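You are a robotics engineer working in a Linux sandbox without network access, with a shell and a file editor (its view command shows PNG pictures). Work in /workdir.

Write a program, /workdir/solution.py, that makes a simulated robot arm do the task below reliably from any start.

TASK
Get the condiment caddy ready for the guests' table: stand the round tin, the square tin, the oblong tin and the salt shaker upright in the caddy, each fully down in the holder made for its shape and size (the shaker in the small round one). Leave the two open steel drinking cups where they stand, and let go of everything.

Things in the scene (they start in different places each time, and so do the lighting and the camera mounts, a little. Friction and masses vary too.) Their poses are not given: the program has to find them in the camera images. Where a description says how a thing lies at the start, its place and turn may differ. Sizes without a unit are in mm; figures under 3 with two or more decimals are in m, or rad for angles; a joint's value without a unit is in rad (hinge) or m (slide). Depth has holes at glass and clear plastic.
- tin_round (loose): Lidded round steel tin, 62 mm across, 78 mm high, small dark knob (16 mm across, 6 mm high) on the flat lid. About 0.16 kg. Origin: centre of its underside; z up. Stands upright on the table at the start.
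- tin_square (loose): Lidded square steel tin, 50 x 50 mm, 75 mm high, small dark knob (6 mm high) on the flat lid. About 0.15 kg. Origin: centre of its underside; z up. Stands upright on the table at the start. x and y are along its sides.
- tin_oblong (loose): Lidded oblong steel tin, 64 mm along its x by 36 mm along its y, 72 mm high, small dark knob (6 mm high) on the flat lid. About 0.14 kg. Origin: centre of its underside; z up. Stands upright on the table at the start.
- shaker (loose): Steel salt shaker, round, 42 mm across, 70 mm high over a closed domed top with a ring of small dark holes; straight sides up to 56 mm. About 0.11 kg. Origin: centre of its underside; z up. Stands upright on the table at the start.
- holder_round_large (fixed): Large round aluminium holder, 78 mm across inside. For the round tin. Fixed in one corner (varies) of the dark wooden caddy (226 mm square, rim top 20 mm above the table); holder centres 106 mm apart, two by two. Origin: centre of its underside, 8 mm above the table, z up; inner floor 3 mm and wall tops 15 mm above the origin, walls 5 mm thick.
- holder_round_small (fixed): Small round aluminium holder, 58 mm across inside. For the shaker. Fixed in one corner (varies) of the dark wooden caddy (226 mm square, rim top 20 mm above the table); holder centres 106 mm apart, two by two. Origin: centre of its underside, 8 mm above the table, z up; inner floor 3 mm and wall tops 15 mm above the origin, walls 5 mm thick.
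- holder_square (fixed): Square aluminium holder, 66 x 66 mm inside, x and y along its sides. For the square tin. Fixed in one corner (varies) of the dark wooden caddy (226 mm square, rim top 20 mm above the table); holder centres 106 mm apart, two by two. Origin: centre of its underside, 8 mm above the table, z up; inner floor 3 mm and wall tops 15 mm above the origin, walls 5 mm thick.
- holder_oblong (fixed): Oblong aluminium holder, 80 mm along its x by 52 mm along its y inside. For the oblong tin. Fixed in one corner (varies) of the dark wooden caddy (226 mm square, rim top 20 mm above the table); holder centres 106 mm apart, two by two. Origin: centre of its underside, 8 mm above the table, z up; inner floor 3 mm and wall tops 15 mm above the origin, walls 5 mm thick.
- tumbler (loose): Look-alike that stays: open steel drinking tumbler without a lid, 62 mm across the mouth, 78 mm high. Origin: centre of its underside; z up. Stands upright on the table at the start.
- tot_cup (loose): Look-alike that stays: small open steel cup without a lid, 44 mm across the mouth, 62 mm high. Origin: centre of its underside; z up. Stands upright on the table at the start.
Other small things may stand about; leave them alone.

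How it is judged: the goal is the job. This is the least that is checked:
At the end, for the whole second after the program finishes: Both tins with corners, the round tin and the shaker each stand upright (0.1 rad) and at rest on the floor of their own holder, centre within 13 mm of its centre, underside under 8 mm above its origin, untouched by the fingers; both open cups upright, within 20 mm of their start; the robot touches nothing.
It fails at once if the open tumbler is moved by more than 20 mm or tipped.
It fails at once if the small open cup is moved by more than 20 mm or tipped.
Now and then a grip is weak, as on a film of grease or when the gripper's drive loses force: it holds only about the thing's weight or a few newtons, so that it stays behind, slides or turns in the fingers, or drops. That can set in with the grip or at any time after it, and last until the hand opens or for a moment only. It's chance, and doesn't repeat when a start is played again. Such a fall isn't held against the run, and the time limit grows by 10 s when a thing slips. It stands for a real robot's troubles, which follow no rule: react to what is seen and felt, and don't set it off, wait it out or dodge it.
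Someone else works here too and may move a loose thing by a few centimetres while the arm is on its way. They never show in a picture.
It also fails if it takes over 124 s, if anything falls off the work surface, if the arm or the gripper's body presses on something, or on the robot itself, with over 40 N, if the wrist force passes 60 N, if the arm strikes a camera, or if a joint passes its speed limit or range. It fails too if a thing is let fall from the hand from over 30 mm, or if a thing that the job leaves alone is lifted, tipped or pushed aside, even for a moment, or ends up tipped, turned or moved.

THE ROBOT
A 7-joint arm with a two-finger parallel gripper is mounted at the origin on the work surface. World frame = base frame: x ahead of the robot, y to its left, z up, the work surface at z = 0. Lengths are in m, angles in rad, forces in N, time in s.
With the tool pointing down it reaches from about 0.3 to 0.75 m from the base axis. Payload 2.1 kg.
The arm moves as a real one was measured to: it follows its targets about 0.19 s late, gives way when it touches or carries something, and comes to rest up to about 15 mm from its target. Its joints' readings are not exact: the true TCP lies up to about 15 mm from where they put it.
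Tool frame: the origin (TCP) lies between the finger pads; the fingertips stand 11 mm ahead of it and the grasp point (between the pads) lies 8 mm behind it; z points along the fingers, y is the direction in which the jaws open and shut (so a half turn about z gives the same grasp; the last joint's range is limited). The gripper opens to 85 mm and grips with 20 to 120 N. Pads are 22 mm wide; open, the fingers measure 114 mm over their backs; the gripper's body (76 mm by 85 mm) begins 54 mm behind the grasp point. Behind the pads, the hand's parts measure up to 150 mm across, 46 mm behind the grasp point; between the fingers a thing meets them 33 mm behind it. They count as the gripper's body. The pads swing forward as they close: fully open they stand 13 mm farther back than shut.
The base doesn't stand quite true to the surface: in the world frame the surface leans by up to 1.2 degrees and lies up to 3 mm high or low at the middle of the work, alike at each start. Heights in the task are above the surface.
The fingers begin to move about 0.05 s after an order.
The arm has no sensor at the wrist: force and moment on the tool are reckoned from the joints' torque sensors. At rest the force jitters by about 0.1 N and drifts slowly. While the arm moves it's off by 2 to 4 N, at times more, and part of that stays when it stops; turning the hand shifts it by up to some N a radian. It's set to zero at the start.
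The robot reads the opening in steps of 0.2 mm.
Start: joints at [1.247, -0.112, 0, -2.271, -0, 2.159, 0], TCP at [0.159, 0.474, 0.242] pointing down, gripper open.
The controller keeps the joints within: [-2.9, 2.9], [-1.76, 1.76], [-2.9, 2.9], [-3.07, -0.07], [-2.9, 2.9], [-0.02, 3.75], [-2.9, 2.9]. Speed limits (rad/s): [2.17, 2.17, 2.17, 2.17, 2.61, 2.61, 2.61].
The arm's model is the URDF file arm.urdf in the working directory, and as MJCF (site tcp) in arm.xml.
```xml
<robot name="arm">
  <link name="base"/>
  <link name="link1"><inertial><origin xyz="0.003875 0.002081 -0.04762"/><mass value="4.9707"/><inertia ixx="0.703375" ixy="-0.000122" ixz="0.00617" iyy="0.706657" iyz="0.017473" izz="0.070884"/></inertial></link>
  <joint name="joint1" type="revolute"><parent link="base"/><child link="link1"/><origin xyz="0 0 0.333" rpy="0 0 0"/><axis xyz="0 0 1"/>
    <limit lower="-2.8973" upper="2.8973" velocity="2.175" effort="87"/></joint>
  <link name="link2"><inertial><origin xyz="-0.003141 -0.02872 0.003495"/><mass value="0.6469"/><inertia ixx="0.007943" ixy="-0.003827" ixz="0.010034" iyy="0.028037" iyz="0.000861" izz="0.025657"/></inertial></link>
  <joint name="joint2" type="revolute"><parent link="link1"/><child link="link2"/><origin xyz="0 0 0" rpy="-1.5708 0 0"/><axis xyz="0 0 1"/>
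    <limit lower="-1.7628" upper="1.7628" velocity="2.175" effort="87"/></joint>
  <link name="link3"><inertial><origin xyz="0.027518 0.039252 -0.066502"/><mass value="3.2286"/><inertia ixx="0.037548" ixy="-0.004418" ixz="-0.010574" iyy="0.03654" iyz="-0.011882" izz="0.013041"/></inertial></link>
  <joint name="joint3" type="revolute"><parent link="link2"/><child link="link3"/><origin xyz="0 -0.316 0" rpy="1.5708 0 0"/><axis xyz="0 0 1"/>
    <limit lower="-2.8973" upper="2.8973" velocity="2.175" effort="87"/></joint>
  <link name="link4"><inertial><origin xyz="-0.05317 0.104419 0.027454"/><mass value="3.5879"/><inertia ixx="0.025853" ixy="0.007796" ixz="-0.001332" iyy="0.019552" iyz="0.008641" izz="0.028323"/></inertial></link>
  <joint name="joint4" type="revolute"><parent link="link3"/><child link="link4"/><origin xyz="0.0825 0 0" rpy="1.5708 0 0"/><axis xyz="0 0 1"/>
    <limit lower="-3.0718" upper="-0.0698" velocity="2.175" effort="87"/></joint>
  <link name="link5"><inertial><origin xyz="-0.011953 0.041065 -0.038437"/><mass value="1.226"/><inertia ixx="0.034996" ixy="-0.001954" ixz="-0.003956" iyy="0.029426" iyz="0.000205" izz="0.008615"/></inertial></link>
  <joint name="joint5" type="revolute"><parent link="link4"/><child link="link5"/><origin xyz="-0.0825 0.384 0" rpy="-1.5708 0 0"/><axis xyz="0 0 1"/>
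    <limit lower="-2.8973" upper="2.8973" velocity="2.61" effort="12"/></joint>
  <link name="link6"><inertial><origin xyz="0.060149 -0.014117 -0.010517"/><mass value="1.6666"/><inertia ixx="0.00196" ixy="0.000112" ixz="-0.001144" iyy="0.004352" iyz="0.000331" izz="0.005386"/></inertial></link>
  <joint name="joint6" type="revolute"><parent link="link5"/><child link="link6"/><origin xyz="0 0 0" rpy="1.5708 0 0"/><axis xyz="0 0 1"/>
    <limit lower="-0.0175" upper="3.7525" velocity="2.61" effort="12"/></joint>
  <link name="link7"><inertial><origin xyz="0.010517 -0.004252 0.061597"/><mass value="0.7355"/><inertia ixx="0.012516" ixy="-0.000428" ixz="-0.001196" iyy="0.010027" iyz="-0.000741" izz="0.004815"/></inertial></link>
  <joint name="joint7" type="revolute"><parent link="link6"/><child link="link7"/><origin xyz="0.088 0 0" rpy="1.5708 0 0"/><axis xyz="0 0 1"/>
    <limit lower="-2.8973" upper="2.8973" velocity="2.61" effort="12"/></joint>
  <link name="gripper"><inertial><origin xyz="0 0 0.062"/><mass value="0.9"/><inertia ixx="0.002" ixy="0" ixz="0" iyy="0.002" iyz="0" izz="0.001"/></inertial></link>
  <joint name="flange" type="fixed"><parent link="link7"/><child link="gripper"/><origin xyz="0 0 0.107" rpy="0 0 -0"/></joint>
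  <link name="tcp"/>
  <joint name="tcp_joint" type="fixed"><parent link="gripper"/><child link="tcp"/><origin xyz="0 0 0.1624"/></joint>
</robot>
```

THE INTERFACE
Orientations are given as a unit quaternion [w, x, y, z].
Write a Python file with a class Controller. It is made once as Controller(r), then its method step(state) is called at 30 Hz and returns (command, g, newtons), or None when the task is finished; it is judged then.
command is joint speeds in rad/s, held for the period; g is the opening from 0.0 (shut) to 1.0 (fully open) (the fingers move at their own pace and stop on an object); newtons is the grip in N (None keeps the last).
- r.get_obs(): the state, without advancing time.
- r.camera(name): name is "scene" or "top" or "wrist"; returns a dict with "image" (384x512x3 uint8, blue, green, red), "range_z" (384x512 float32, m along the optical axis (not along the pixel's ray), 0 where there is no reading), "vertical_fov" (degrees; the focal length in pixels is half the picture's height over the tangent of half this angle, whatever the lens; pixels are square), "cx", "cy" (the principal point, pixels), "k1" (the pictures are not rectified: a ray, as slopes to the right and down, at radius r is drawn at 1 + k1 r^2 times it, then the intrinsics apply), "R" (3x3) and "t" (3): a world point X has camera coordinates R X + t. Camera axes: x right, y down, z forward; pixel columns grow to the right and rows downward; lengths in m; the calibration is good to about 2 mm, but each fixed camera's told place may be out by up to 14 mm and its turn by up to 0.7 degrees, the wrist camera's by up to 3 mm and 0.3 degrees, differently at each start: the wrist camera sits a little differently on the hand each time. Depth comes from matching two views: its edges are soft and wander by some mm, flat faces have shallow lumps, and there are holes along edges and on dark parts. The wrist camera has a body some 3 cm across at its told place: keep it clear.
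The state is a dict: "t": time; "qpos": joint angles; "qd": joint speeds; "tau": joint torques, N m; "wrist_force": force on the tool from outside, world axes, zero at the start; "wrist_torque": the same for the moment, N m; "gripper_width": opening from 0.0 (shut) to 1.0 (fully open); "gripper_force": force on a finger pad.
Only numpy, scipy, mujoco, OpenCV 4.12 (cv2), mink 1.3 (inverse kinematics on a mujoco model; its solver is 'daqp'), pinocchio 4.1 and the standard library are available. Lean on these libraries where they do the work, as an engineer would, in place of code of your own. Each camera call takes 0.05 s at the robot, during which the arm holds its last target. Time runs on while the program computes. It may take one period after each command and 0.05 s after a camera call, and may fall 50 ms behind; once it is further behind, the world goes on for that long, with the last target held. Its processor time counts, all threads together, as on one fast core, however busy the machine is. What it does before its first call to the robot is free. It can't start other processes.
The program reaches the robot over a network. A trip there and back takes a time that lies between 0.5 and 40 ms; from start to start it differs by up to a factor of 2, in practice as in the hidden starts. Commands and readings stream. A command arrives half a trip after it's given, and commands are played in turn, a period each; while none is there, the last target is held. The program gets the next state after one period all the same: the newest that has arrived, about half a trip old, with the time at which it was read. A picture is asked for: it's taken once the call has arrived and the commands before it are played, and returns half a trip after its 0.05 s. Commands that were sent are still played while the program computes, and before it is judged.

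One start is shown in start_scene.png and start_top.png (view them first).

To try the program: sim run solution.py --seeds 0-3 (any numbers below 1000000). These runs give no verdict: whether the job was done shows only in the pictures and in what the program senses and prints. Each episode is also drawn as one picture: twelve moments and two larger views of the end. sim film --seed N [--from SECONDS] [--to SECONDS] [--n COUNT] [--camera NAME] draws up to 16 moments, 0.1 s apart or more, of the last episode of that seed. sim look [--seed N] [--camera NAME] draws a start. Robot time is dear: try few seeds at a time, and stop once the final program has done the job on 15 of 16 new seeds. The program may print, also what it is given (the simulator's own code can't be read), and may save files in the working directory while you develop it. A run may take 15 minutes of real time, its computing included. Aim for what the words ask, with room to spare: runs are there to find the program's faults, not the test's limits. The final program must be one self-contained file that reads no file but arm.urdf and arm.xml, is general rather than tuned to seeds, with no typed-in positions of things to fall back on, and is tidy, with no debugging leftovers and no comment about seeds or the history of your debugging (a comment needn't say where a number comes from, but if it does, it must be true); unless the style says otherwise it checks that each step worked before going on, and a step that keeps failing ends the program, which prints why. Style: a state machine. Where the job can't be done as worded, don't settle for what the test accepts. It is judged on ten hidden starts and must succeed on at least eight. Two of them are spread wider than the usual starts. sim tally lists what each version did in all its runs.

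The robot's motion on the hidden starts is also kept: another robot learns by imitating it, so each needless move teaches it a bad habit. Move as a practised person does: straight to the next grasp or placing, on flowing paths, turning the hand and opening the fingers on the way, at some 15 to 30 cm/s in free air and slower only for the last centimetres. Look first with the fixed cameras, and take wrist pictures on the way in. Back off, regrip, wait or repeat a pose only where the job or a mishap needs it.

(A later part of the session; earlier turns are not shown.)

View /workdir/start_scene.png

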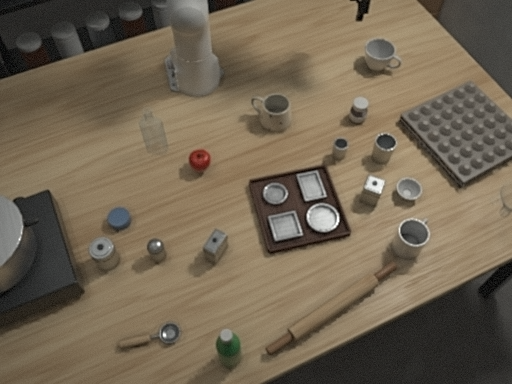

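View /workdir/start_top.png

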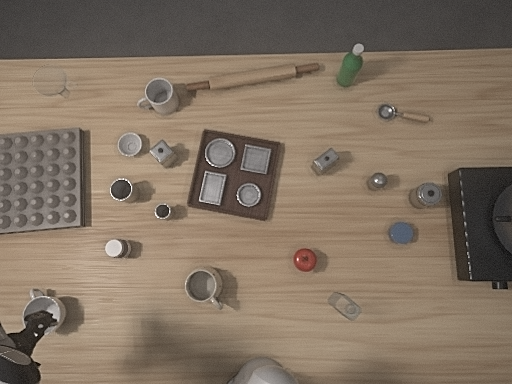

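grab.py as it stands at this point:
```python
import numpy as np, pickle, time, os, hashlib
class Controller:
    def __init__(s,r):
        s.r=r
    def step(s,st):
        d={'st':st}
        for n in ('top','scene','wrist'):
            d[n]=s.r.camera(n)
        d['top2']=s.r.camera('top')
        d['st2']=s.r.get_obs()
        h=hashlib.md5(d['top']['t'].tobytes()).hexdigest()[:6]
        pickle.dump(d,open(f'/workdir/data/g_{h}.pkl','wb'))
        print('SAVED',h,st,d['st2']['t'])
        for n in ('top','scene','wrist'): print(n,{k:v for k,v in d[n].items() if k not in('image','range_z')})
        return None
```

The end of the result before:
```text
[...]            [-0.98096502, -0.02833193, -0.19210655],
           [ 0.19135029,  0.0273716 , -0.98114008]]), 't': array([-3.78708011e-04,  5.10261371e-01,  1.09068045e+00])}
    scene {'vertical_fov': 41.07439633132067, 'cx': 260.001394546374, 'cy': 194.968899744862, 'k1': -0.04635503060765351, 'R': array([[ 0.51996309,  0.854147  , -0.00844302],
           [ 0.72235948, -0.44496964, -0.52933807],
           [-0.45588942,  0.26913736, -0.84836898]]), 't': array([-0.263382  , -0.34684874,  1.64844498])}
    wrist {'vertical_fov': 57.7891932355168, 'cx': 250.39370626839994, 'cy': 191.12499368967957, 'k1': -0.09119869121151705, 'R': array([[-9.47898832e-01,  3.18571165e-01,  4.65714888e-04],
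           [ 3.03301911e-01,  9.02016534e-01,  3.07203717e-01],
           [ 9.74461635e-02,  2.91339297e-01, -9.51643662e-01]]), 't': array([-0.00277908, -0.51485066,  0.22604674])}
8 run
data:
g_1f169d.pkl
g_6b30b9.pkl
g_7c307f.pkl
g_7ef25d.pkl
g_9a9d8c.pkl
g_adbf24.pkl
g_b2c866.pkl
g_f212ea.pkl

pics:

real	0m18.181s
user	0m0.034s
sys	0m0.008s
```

```bash
cd /workdir; i=0; for h in f212ea 7c307f b2c866 adbf24 7ef25d 1f169d 6b30b9 9a9d8c; do mv data/g_$h.pkl data/s$i.pkl; i=$((i+1)); done
cat > v.py <<'E'
import numpy as np, pickle, cv2
def cloud(c):
    H,W=c['range_z'].shape; f=H/2/np.tan(np.radians(c['vertical_fov'])/2)
    u,v=np.meshgrid(np.arange(W),np.arange(H)); d=np.stack([(u-c['cx'])/f,(v-c['cy'])/f],-1); x=d.copy()
    for _ in range(6): x=d/(1+c['k1']*(x**2).sum(-1,keepdims=True))
    z=c['range_z'][...,None]; P=np.concatenate([x*z,z],-1)
    return (P-c['t'])@c['R']
def hm(c,lo=-.02,hi=.11):
    z=cloud(c)[...,2]; im=cv2.applyColorMap(np.clip((z-lo)/(hi-lo)*255,0,255).astype('u1'),cv2.COLORMAP_TURBO); im[c['range_z']==0]=0; return im
if __name__=='__main__':
    D=[pickle.load(open(f'data/s{i}.pkl','rb')) for i in range(8)]
    cv2.imwrite('a.png',np.vstack([np.hstack([D[i+j]['top']['image'] for j in range(3)]) for i in (1,4)]+[np.hstack([D[7]['top']['image'],D[0]['wrist']['image'],hm(D[0]['wrist'])])]))
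    d=D[0]
    up=lambda a:cv2.resize(a,None,fx=2,fy=2,interpolation=cv2.INTER_NEAREST)
    cv2.imwrite('b.png',np.vstack([np.hstack([up(d[n]['image']),up(hm(d[n]))]) for n in('top','scene')]))
E
python v.py
```

View /workdir/a.png

View /workdir/b.png

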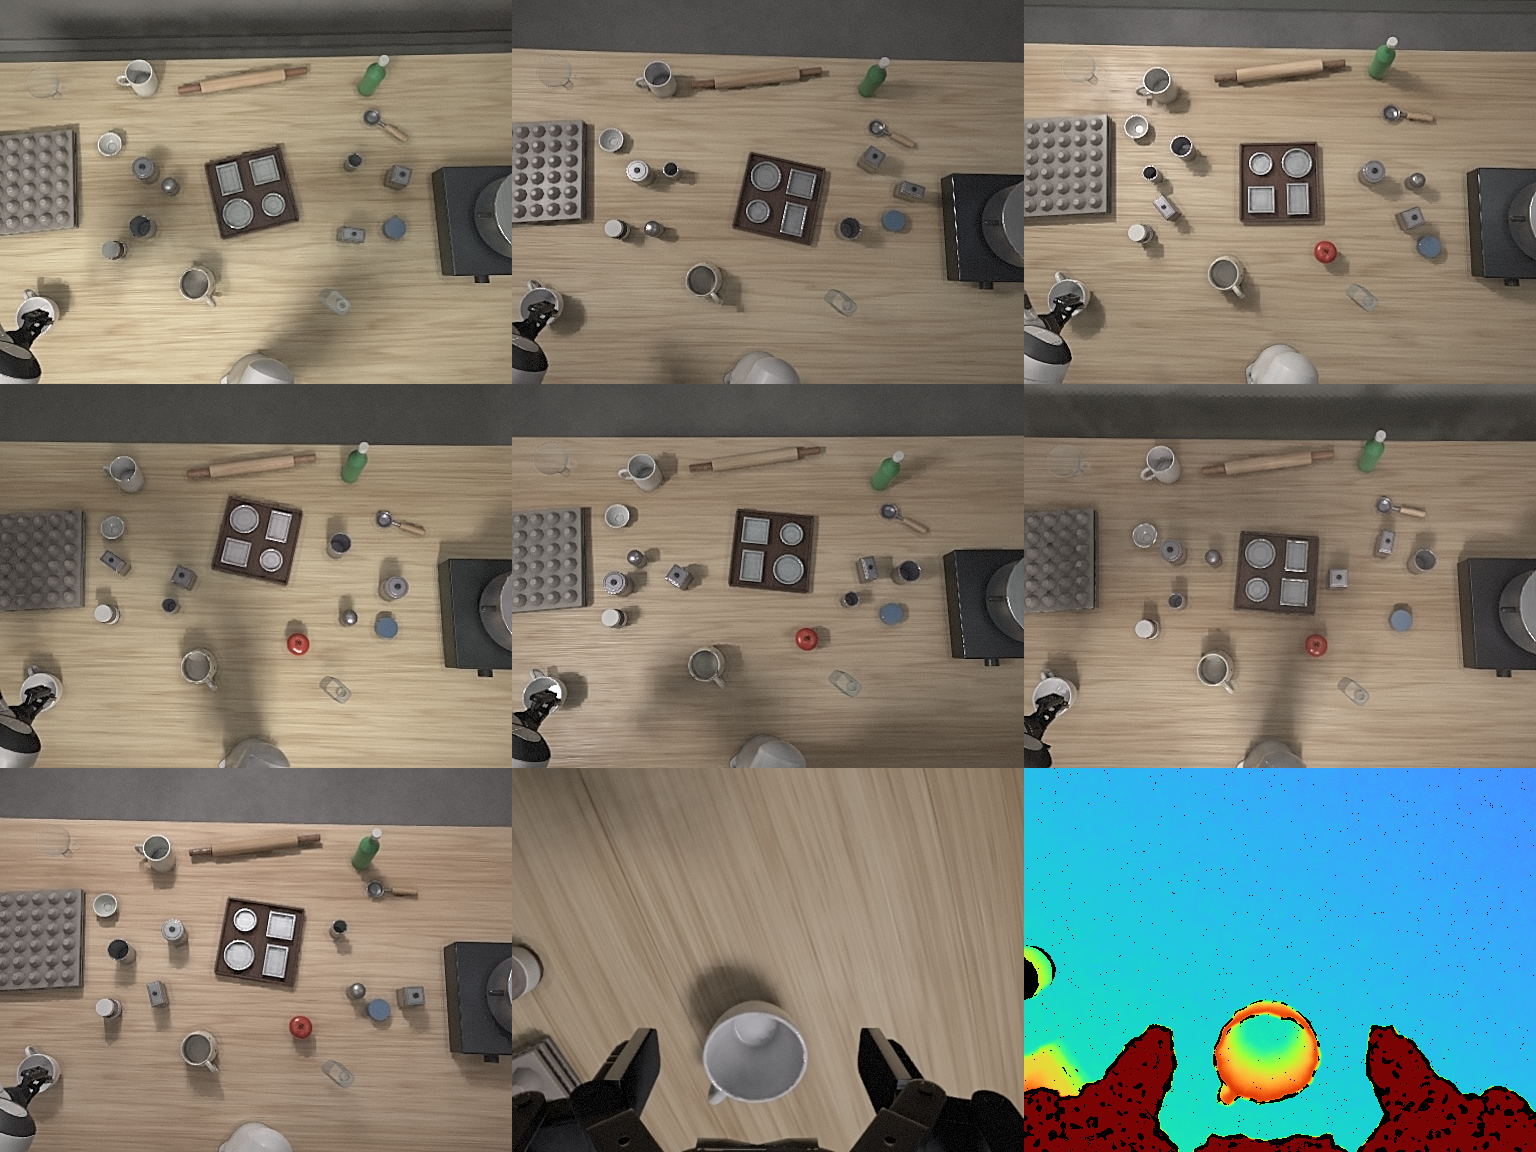

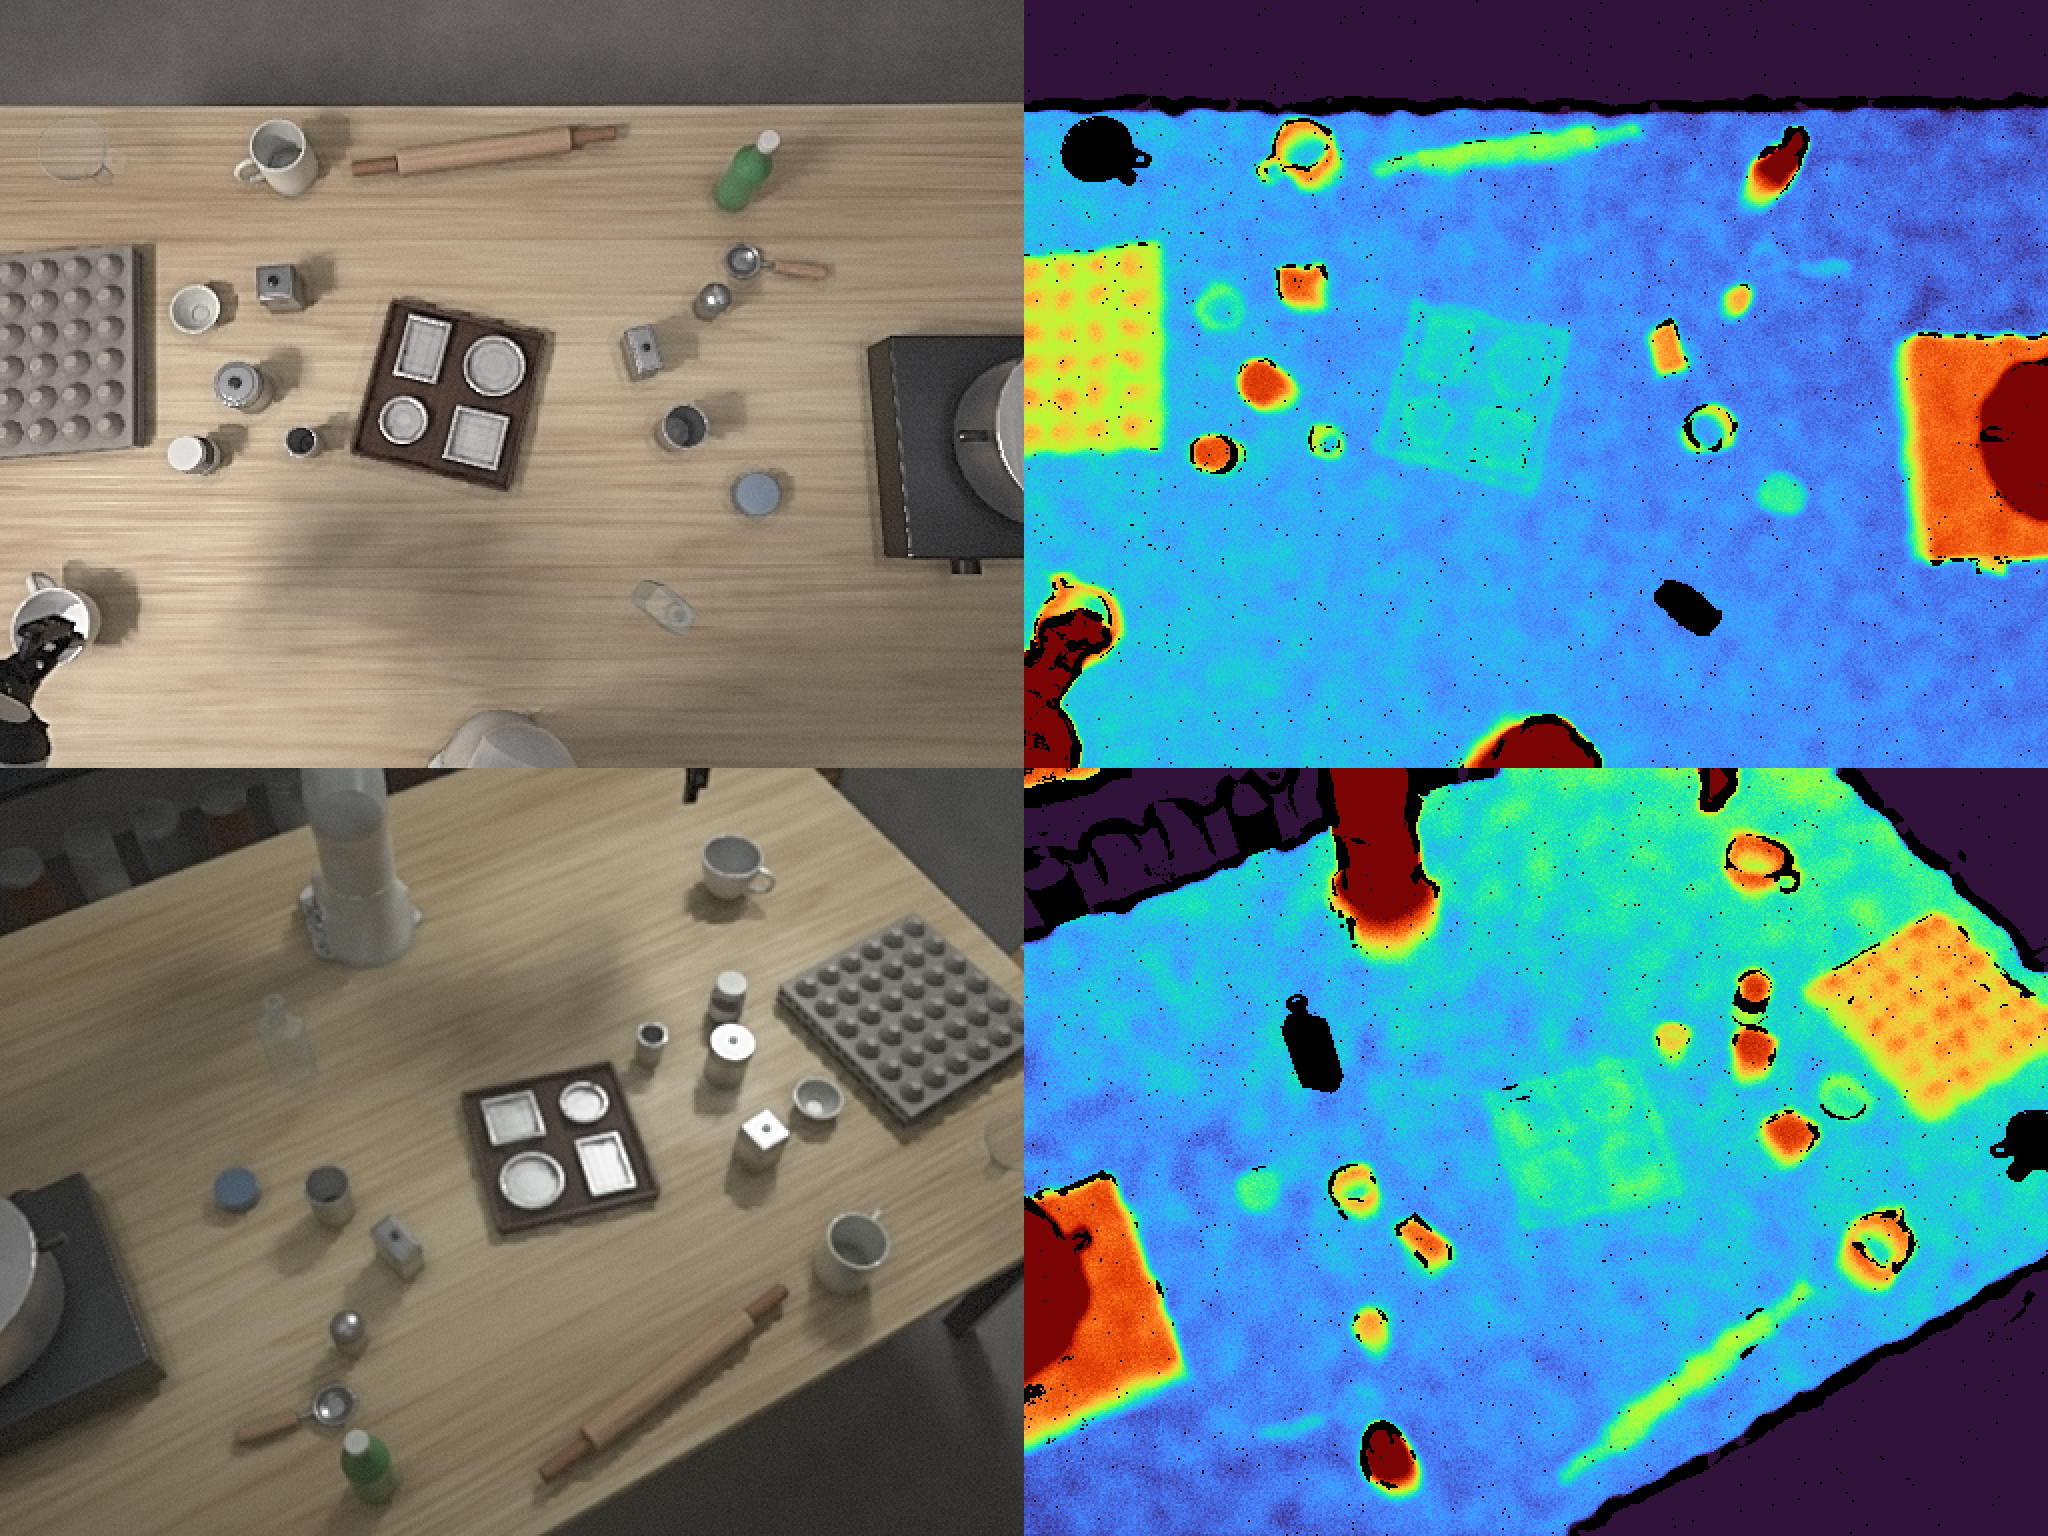

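```bash
cd /workdir; cat > grabn.sh <<'E'
sim run grab.py --seeds $1 | awk '/^seed/{s=$2; sub(":","",s)} /SAVED/{print s,$2}' | while read s h; do mv data/g_$h.pkl data/s$s.pkl; done
E
bash grabn.sh 8-31; ls data
cat > k.py <<'E'
import numpy as np, mujoco, pickle
from v import *
np.set_printoptions(precision=4,suppress=True)
m=mujoco.MjModel.from_xml_path('arm.xml'); d=mujoco.MjData(m)
def fk(q):
    d.qpos[:]=q; mujoco.mj_kinematics(m,d); return d.site_xpos[0].copy(), d.site_xmat[0].reshape(3,3).copy()
if __name__=='__main__':
  for i in range(6):
    D=pickle.load(open(f'data/s{i}.pkl','rb')); p,R=fk(D['st']['qpos']); c=D['wrist']
    C=-c['R'].T@c['t']
    if i==0: print(p,R,'cam in tool',R.T@(C-p),R.T@c['R'].T,sep='\n')
    for n in ('top','scene','wrist'):
        P=cloud(D[n]).reshape(-1,3); P=P[(abs(P[:,2])<.03)&(D[n]['range_z'].ravel()>0)]; k=np.ones(len(P),bool)
        for t in (.01,.006,.005,.005):
            A=np.c_[P[:,0]-.5,P[:,1],np.ones(len(P))]; w=np.linalg.lstsq(A[k],P[k,2],rcond=None)[0]; e=P[:,2]-A@w; k=abs(e)<t
        print(i,n,w,e[k].std(),-D[n]['R'].T@D[n]['t'])
  D=[pickle.load(open(f'data/s{i}.pkl','rb')) for i in range(8,32)]
  cv2.imwrite('a.png',np.vstack([np.hstack([D[i*4+j]['top']['image'][50:330,30:490] for j in range(4)]) for i in range(6)]))
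E
python k.py
```

View /workdir/a.png

```text
s0.pkl
s1.pkl
s10.pkl
s11.pkl
s12.pkl
s13.pkl
s14.pkl
s15.pkl
s16.pkl
s17.pkl
s18.pkl
s19.pkl
s2.pkl
s20.pkl
s21.pkl
s22.pkl
s23.pkl
s24.pkl
s25.pkl
s26.pkl
s27.pkl
s28.pkl
s29.pkl
s3.pkl
s30.pkl
s31.pkl
s4.pkl
s5.pkl
s6.pkl
s7.pkl
s8.pkl
s9.pkl
[0.159  0.4739 0.2419]
[[ 0.3182  0.948  -0.0003]
 [ 0.948  -0.3182 -0.0008]
 [-0.0009 -0.     -1.    ]]
cam in tool
[-0.0795 -0.0024 -0.1313]
[[ 0.0004  0.9514  0.308 ]
 [-1.      0.0005 -0.0003]
 [-0.0005 -0.308   0.9514]]
0 top [-0.0068  0.0119  0.0056] 0.002389768815579297 [ 0.3245 -0.0157  1.1672]
0 scene [-0.0109  0.0173  0.0106] 0.0026089662188347835 [ 1.1471 -0.3629  1.2568]
0 wrist [0.0259 0.0203 0.0124] 0.0008601540788473827 [0.1315 0.3994 0.3733]
1 top [-0.0076  0.02   -0.0036] 0.0024492548479659883 [ 0.2971 -0.0023  1.1822]
1 scene [-0.0006  0.0164 -0.0093] 0.0026275078637027077 [ 1.1531 -0.3815  1.2106]
1 wrist [0.0231 0.0217 0.0107] 0.0008707013870501904 [0.1315 0.3994 0.3733]
2 top [0.     0.0122 0.0102] 0.0024208845876375344 [0.3156 0.0107 1.1965]
2 scene [-0.0032  0.0209 -0.0054] 0.0026251746134566393 [ 1.1637 -0.3501  1.2347]
2 wrist [0.0191 0.0214 0.0073] 0.0008664355562231563 [0.1315 0.3994 0.3733]
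3 top [-0.0064  0.0023  0.0016] 0.002430530489908109 [ 0.3277 -0.0056  1.1955]
3 scene [-0.0004  0.0067 -0.0058] 0.002633103030501398 [ 1.1656 -0.3637  1.2364]
3 wrist [0.0241 0.0214 0.0129] 0.0008670517046819839 [0.1315 0.3994 0.3733]
4 top [-0.0079  0.0108 -0.0145] 0.0024314142653186705 [ 0.2998 -0.0165  1.1819]
4 scene [-0.01    0.0112  0.006 ] 0.0026315674788153177 [ 1.1623 -0.3411  1.2431]
4 wrist [0.0231 0.022  0.009 ] 0.0008731303449139627 [0.1315 0.3994 0.3733]
5 top [-0.0048  0.0107  0.0025] 0.0024138185745751135 [0.3112 0.0071 1.1721]
5 scene [-0.0087  0.0052  0.0004] 0.0026525919567887564 [ 1.1572 -0.3699  1.2392]
5 wrist [0.021  0.0206 0.0054] 0.000868813176191261 [0.1315 0.3994 0.3733]
```

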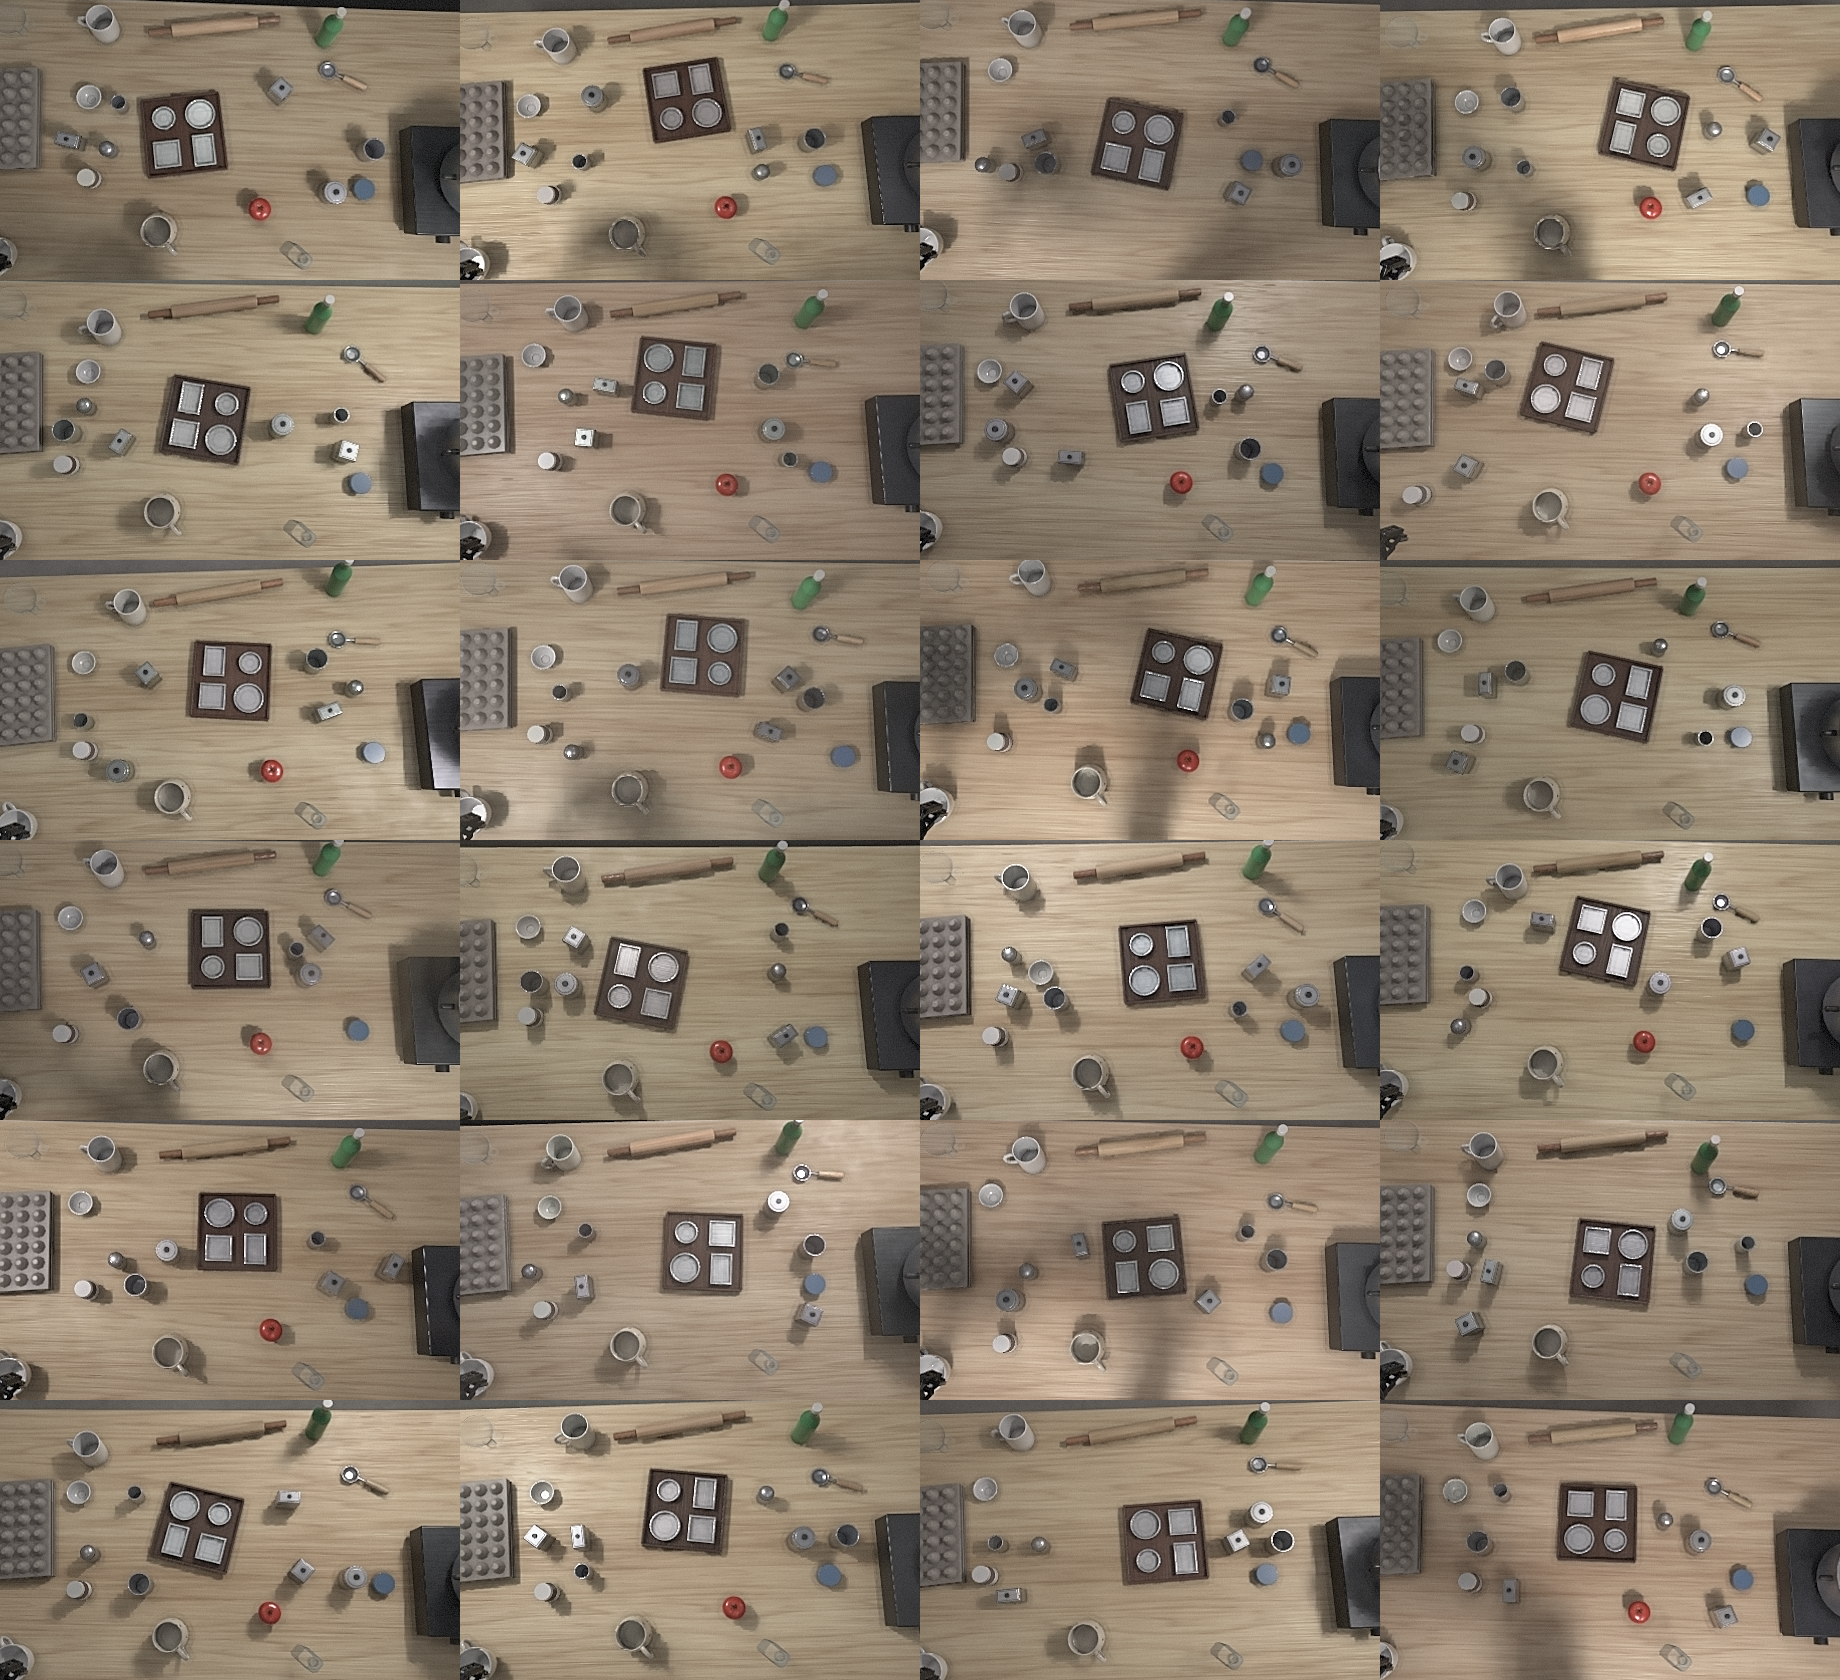

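```bash
cd /workdir; cat > b.py <<'E'
from v import *
from scipy import ndimage as ni
rows=[]
for i in (1,8,10,14,19,22,27,30):
    D=pickle.load(open(f'data/s{i}.pkl','rb')); c=D['top']; P=cloud(c); ok=c['range_z']>0
    Q=P[ok&(abs(P[...,2])<.035)&(abs(P[...,1])<.45)]; k=np.ones(len(Q),bool)
    for t in (.01,.006,.005,.005):
        A=np.c_[Q[:,0],Q[:,1],np.ones(len(Q))]; w=np.linalg.lstsq(A[k],Q[k,2],rcond=None)[0]; e=Q[:,2]-A@w; k=abs(e)<t
    h=P[...,2]-P[...,0]*w[0]-P[...,1]*w[1]-w[2]; h[~ok]=-1
    m=ni.binary_closing(h>.045,iterations=1); L,n=ni.label(m); a=[];b=[]
    for j in range(1,n+1):
        v,u=np.nonzero(L==j)
        if not 40<len(v)<1500: continue
        p=np.median(P[v,u],0)
        if abs(p[1])>.48 or p[0]<.33 or p[0]>.72: continue
        v0,u0=int(v.mean()),int(u.mean()); s=np.s_[v0-22:v0+22,u0-22:u0+22]
        up=lambda a:cv2.resize(a,None,fx=4,fy=4,interpolation=cv2.INTER_NEAREST)
        im=cv2.applyColorMap(np.clip(h[s]/.1*255,0,255).astype('u1'),cv2.COLORMAP_TURBO); im[~ok[s]]=0
        im=up(im); cv2.putText(im,'%.0f'%(np.percentile(h[v,u],85)*1e3),(2,14),0,.5,(255,255,255))
        a.append(np.vstack([up(c['image'][s]),im]))
    a=(a+[a[0]*0]*8)[:8]; rows.append(np.hstack(a))
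cv2.imwrite('a.png',np.vstack(rows[:4]));cv2.imwrite('b.png',np.vstack(rows[4:]))
E
python b.py
```

View /workdir/a.png

View /workdir/b.png

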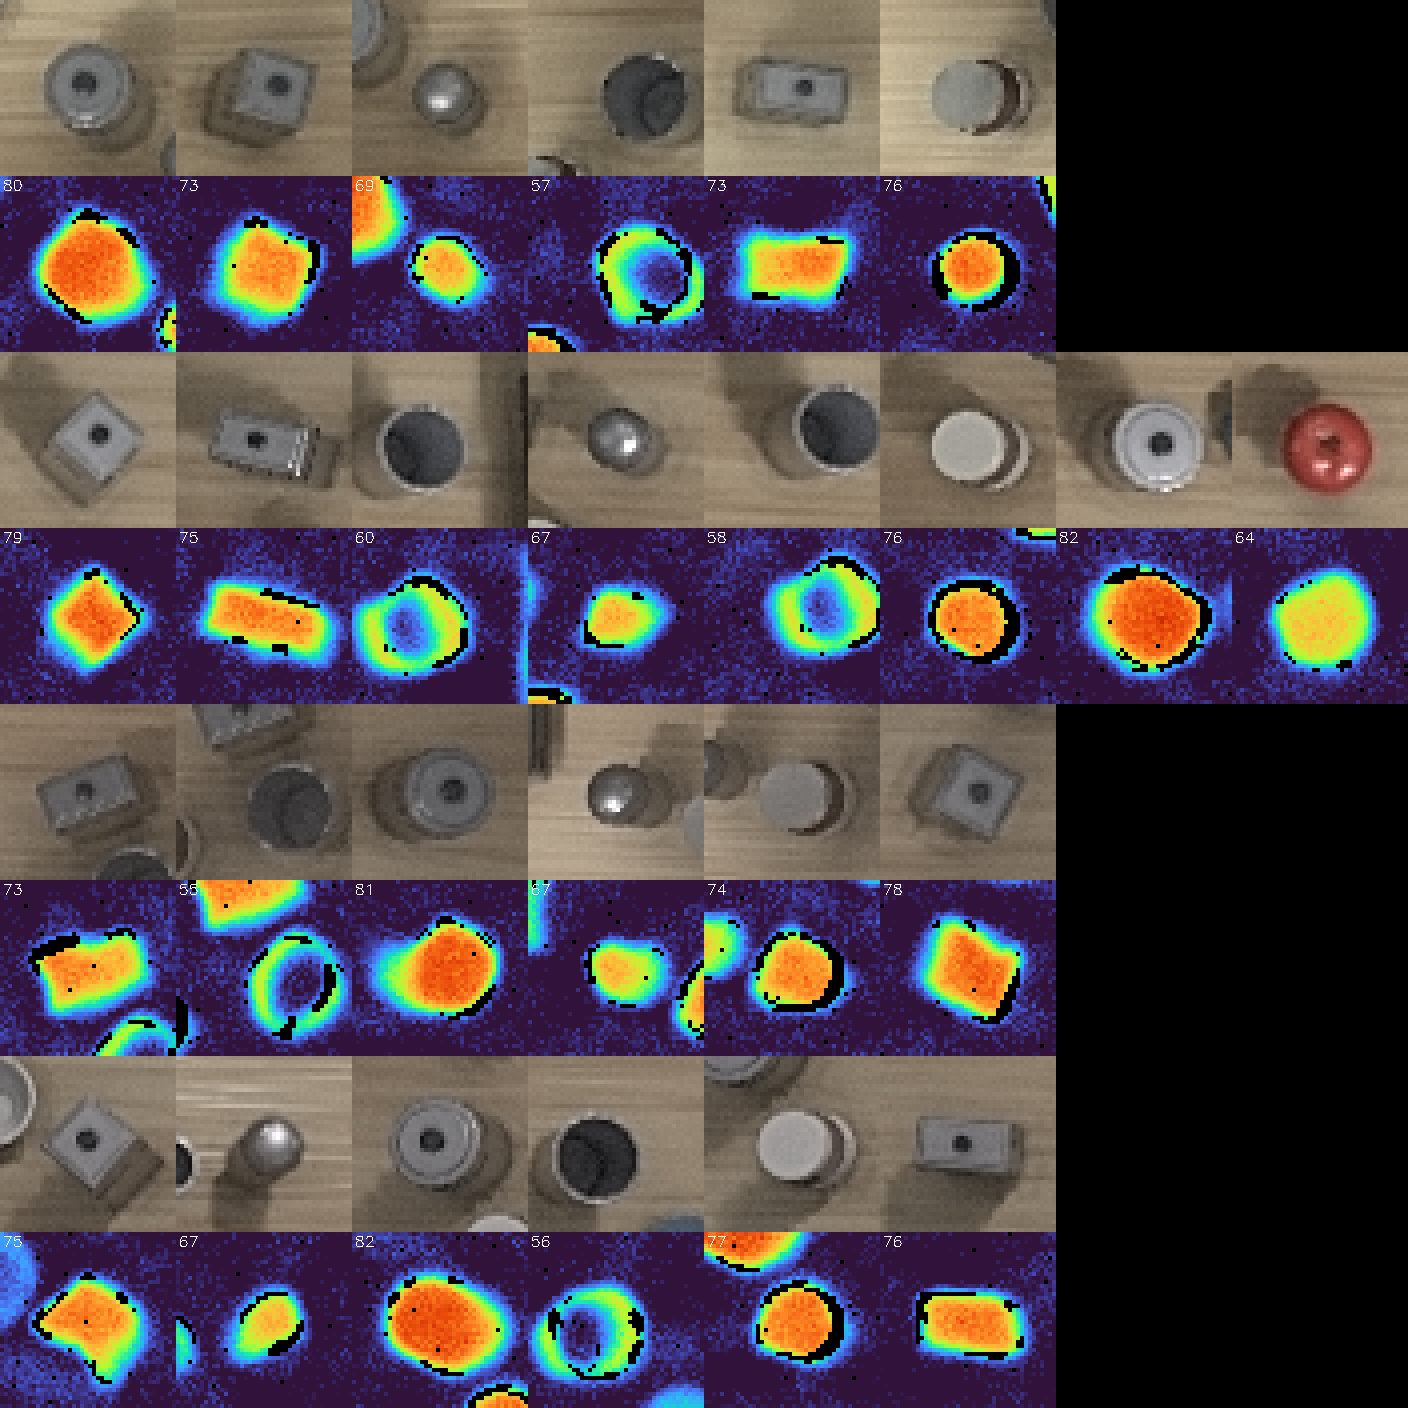

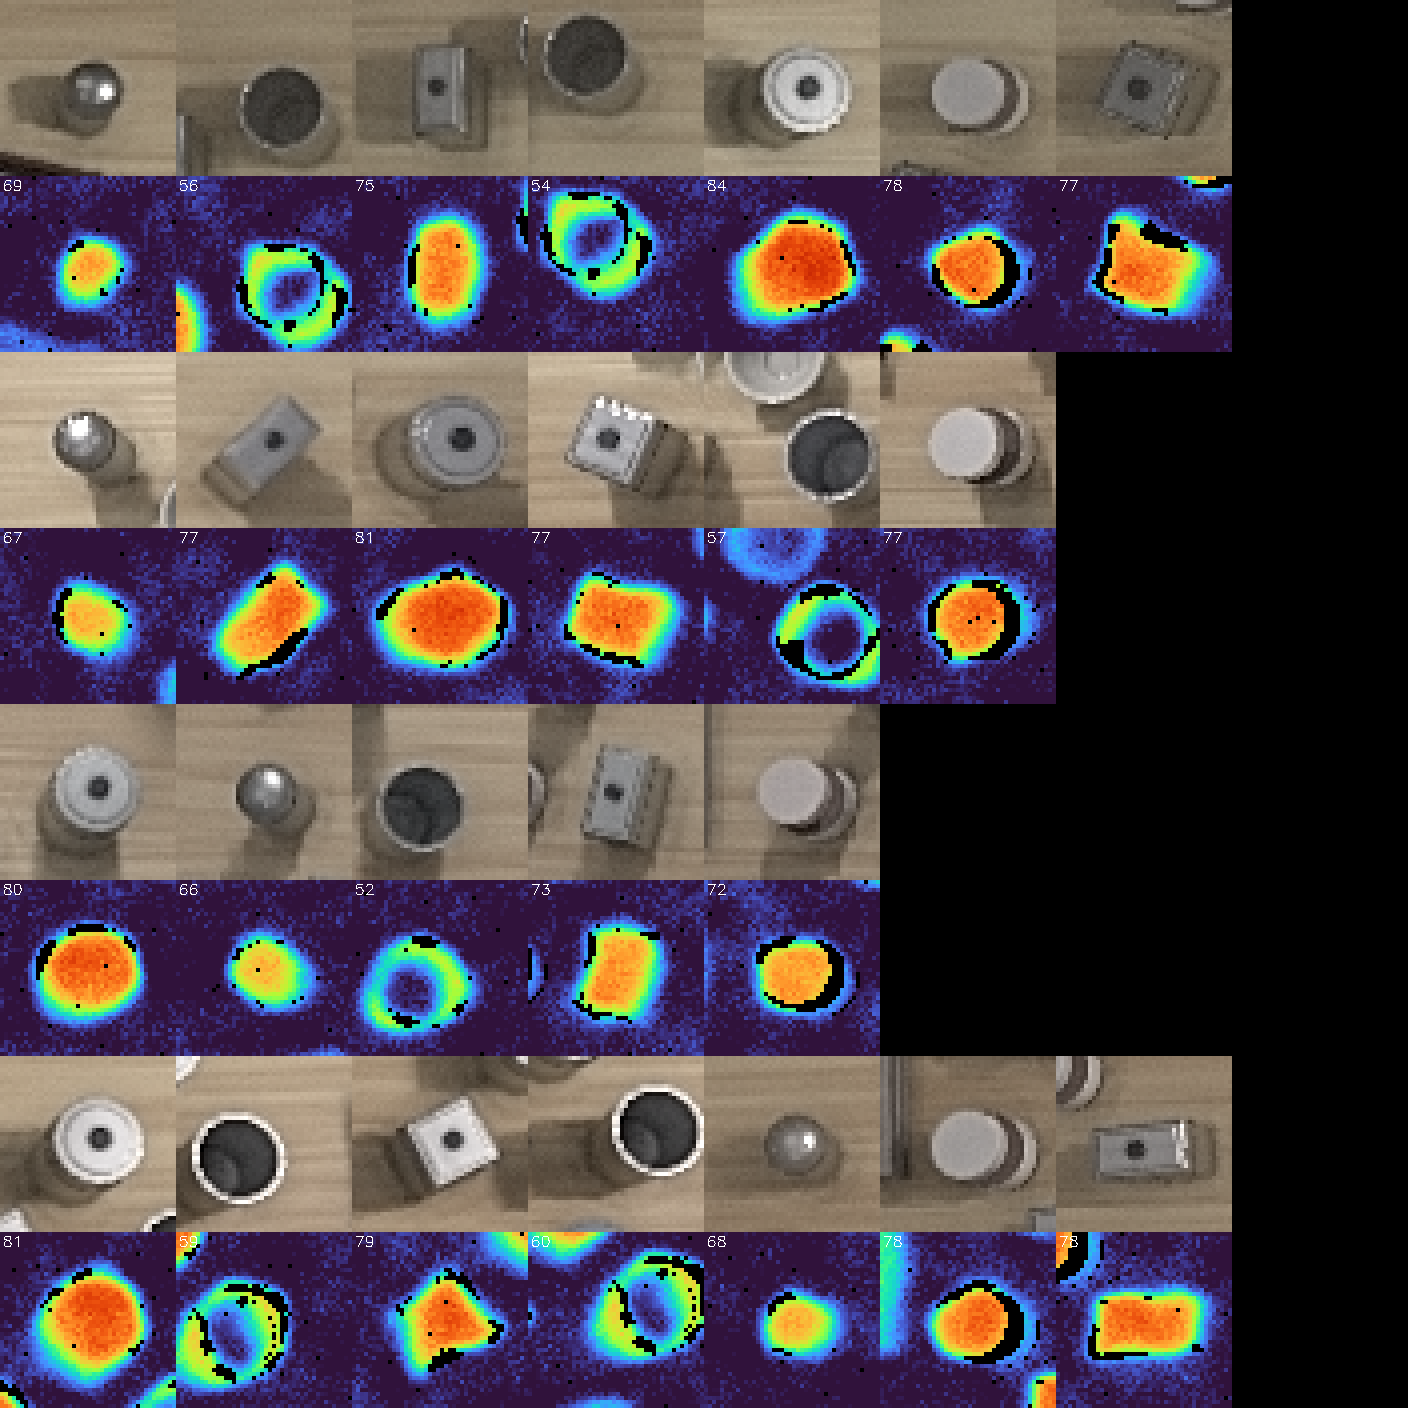

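```bash
cd /workdir; cat > exp1.py <<'E'
import numpy as np, pickle, hashlib, mujoco, mink, cv2, sys
sys.path.insert(0,'/workdir')
from scipy import ndimage as ni
def cloud(c):
    H,W=c['range_z'].shape; f=H/2/np.tan(np.radians(c['vertical_fov'])/2)
    u,v=np.meshgrid(np.arange(W),np.arange(H)); d=np.stack([(u-c['cx'])/f,(v-c['cy'])/f],-1); x=d.copy()
    for _ in range(3): x=d/(1+c['k1']*(x**2).sum(-1,keepdims=True))
    z=c['range_z'][...,None]; P=np.concatenate([x*z,z],-1)
    return (P-c['t'])@c['R']
def Rz(y): c,s=np.cos(y),np.sin(y); return np.array([[c,s,0],[s,-c,0],[0,0,-1.]])
class Controller:
    def __init__(s,r):
        s.r=r; s.m=mujoco.MjModel.from_xml_path('arm.xml'); s.cf=mink.Configuration(s.m)
        s.ft=mink.FrameTask('tcp','site',1,1); s.pt=mink.PostureTask(s.m,cost=np.array([0,0,.02,0,0,0,0])); s.pt.set_target(np.zeros(7))
        s.g=None; s.log=[]; s.pics=[]
    def ik(s,p,y):
        s.ft.set_target(mink.SE3.from_rotation_and_translation(mink.SO3.from_matrix(Rz(y)),p))
        for _ in range(2): s.cf.integrate_inplace(mink.solve_ik(s.cf,[s.ft,s.pt],1,'daqp',1e-6),1)
        return s.cf.q
    def run(s):
        s.qt=s.st['qpos'].copy(); s.cf.update(s.qt)
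        p=s.cf.get_transform_frame_to_world('tcp','site').translation(); y=1.247
        c=s.r.camera('top'); s.top=c; P=cloud(c); h=P[...,2]-.012*P[...,1]; h[c['range_z']==0]=0; L,n=ni.label(h>.058); pts=[]
        for j in range(1,n+1):
            if 60<(L==j).sum()<800:
                q=np.median(P[L==j],0)
                if abs(q[1])<.4 and .33<q[0]<.68: pts.append(q)
        pts.sort(key=lambda q:-q[1]); way=[]
        for k,q in enumerate(pts):
            yy=np.arctan2(q[1],q[0])+[0,1.2,-1.2][k%3]
            way+=[(q[0],q[1],.2,yy),(q[0],q[1],.13,yy),(q[0],q[1],.2,yy)]
        for yy in (0,1.5,-1.5,-2.6): way+=[(.53,0,.2,yy),(.53,0,.1,yy)]
        for w in way:
            p1=np.array(w[:3]); T=max(.7,np.linalg.norm(p1-p)/.2,abs(w[3]-y)/1.); N=int(T*30)
            for i in range(1,N+25):
                u=min(1,i/N); u=u**3*(10-15*u+6*u*u)
                q=s.ik(p+(p1-p)*u,y+(w[3]-y)*u); v=(q-s.qt)*30; s.qt=q
                if i in (int(N*.75),N+24): 
                    c=s.r.camera('wrist'); s.pics.append((len(s.log),c,s.st,s.r.get_obs(),i>N))
                yield v,1.,None
            p,y=p1,w[3]
        h=hashlib.md5(s.top['t'].tobytes()).hexdigest()[:6]; print(h)
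        pickle.dump((s.log,s.pics,s.top),open(f'/workdir/data/e_{h}.pkl','wb'))
    def step(s,st):
        s.st=st
        if s.g is None: s.g=s.run()
        o=next(s.g,None); s.log.append((st,s.qt.copy())); return o
E
time sim run exp1.py --seeds 1-2; ls pics data/e*
```

```text
seed 1: ran (48.82 s, 0.05 s of it while the program computed)
  peaks (forces smoothed over 0.04 s; joint_speed as a share of its limit): {'wrist_N': 2.55, 'joint_speed': 0.73}
  printed:
    7c307f
seed 2: ran (43.76 s)
  peaks (forces smoothed over 0.04 s; joint_speed as a share of its limit): {'wrist_N': 2.08, 'joint_speed': 0.71}; upsets: ['tin_round was moved 19 mm at 1.8 s']
  printed:
    b2c866
seed 1 drawn, picture: /workdir/pics/film_34_1.png
seed 2 drawn, picture: /workdir/pics/film_34_2.png
2 run
data/e_7c307f.pkl
data/e_b2c866.pkl

pics:
film_34_1.png
film_34_2.png

real	1m26.045s
user	0m0.045s
sys	0m0.008s
```

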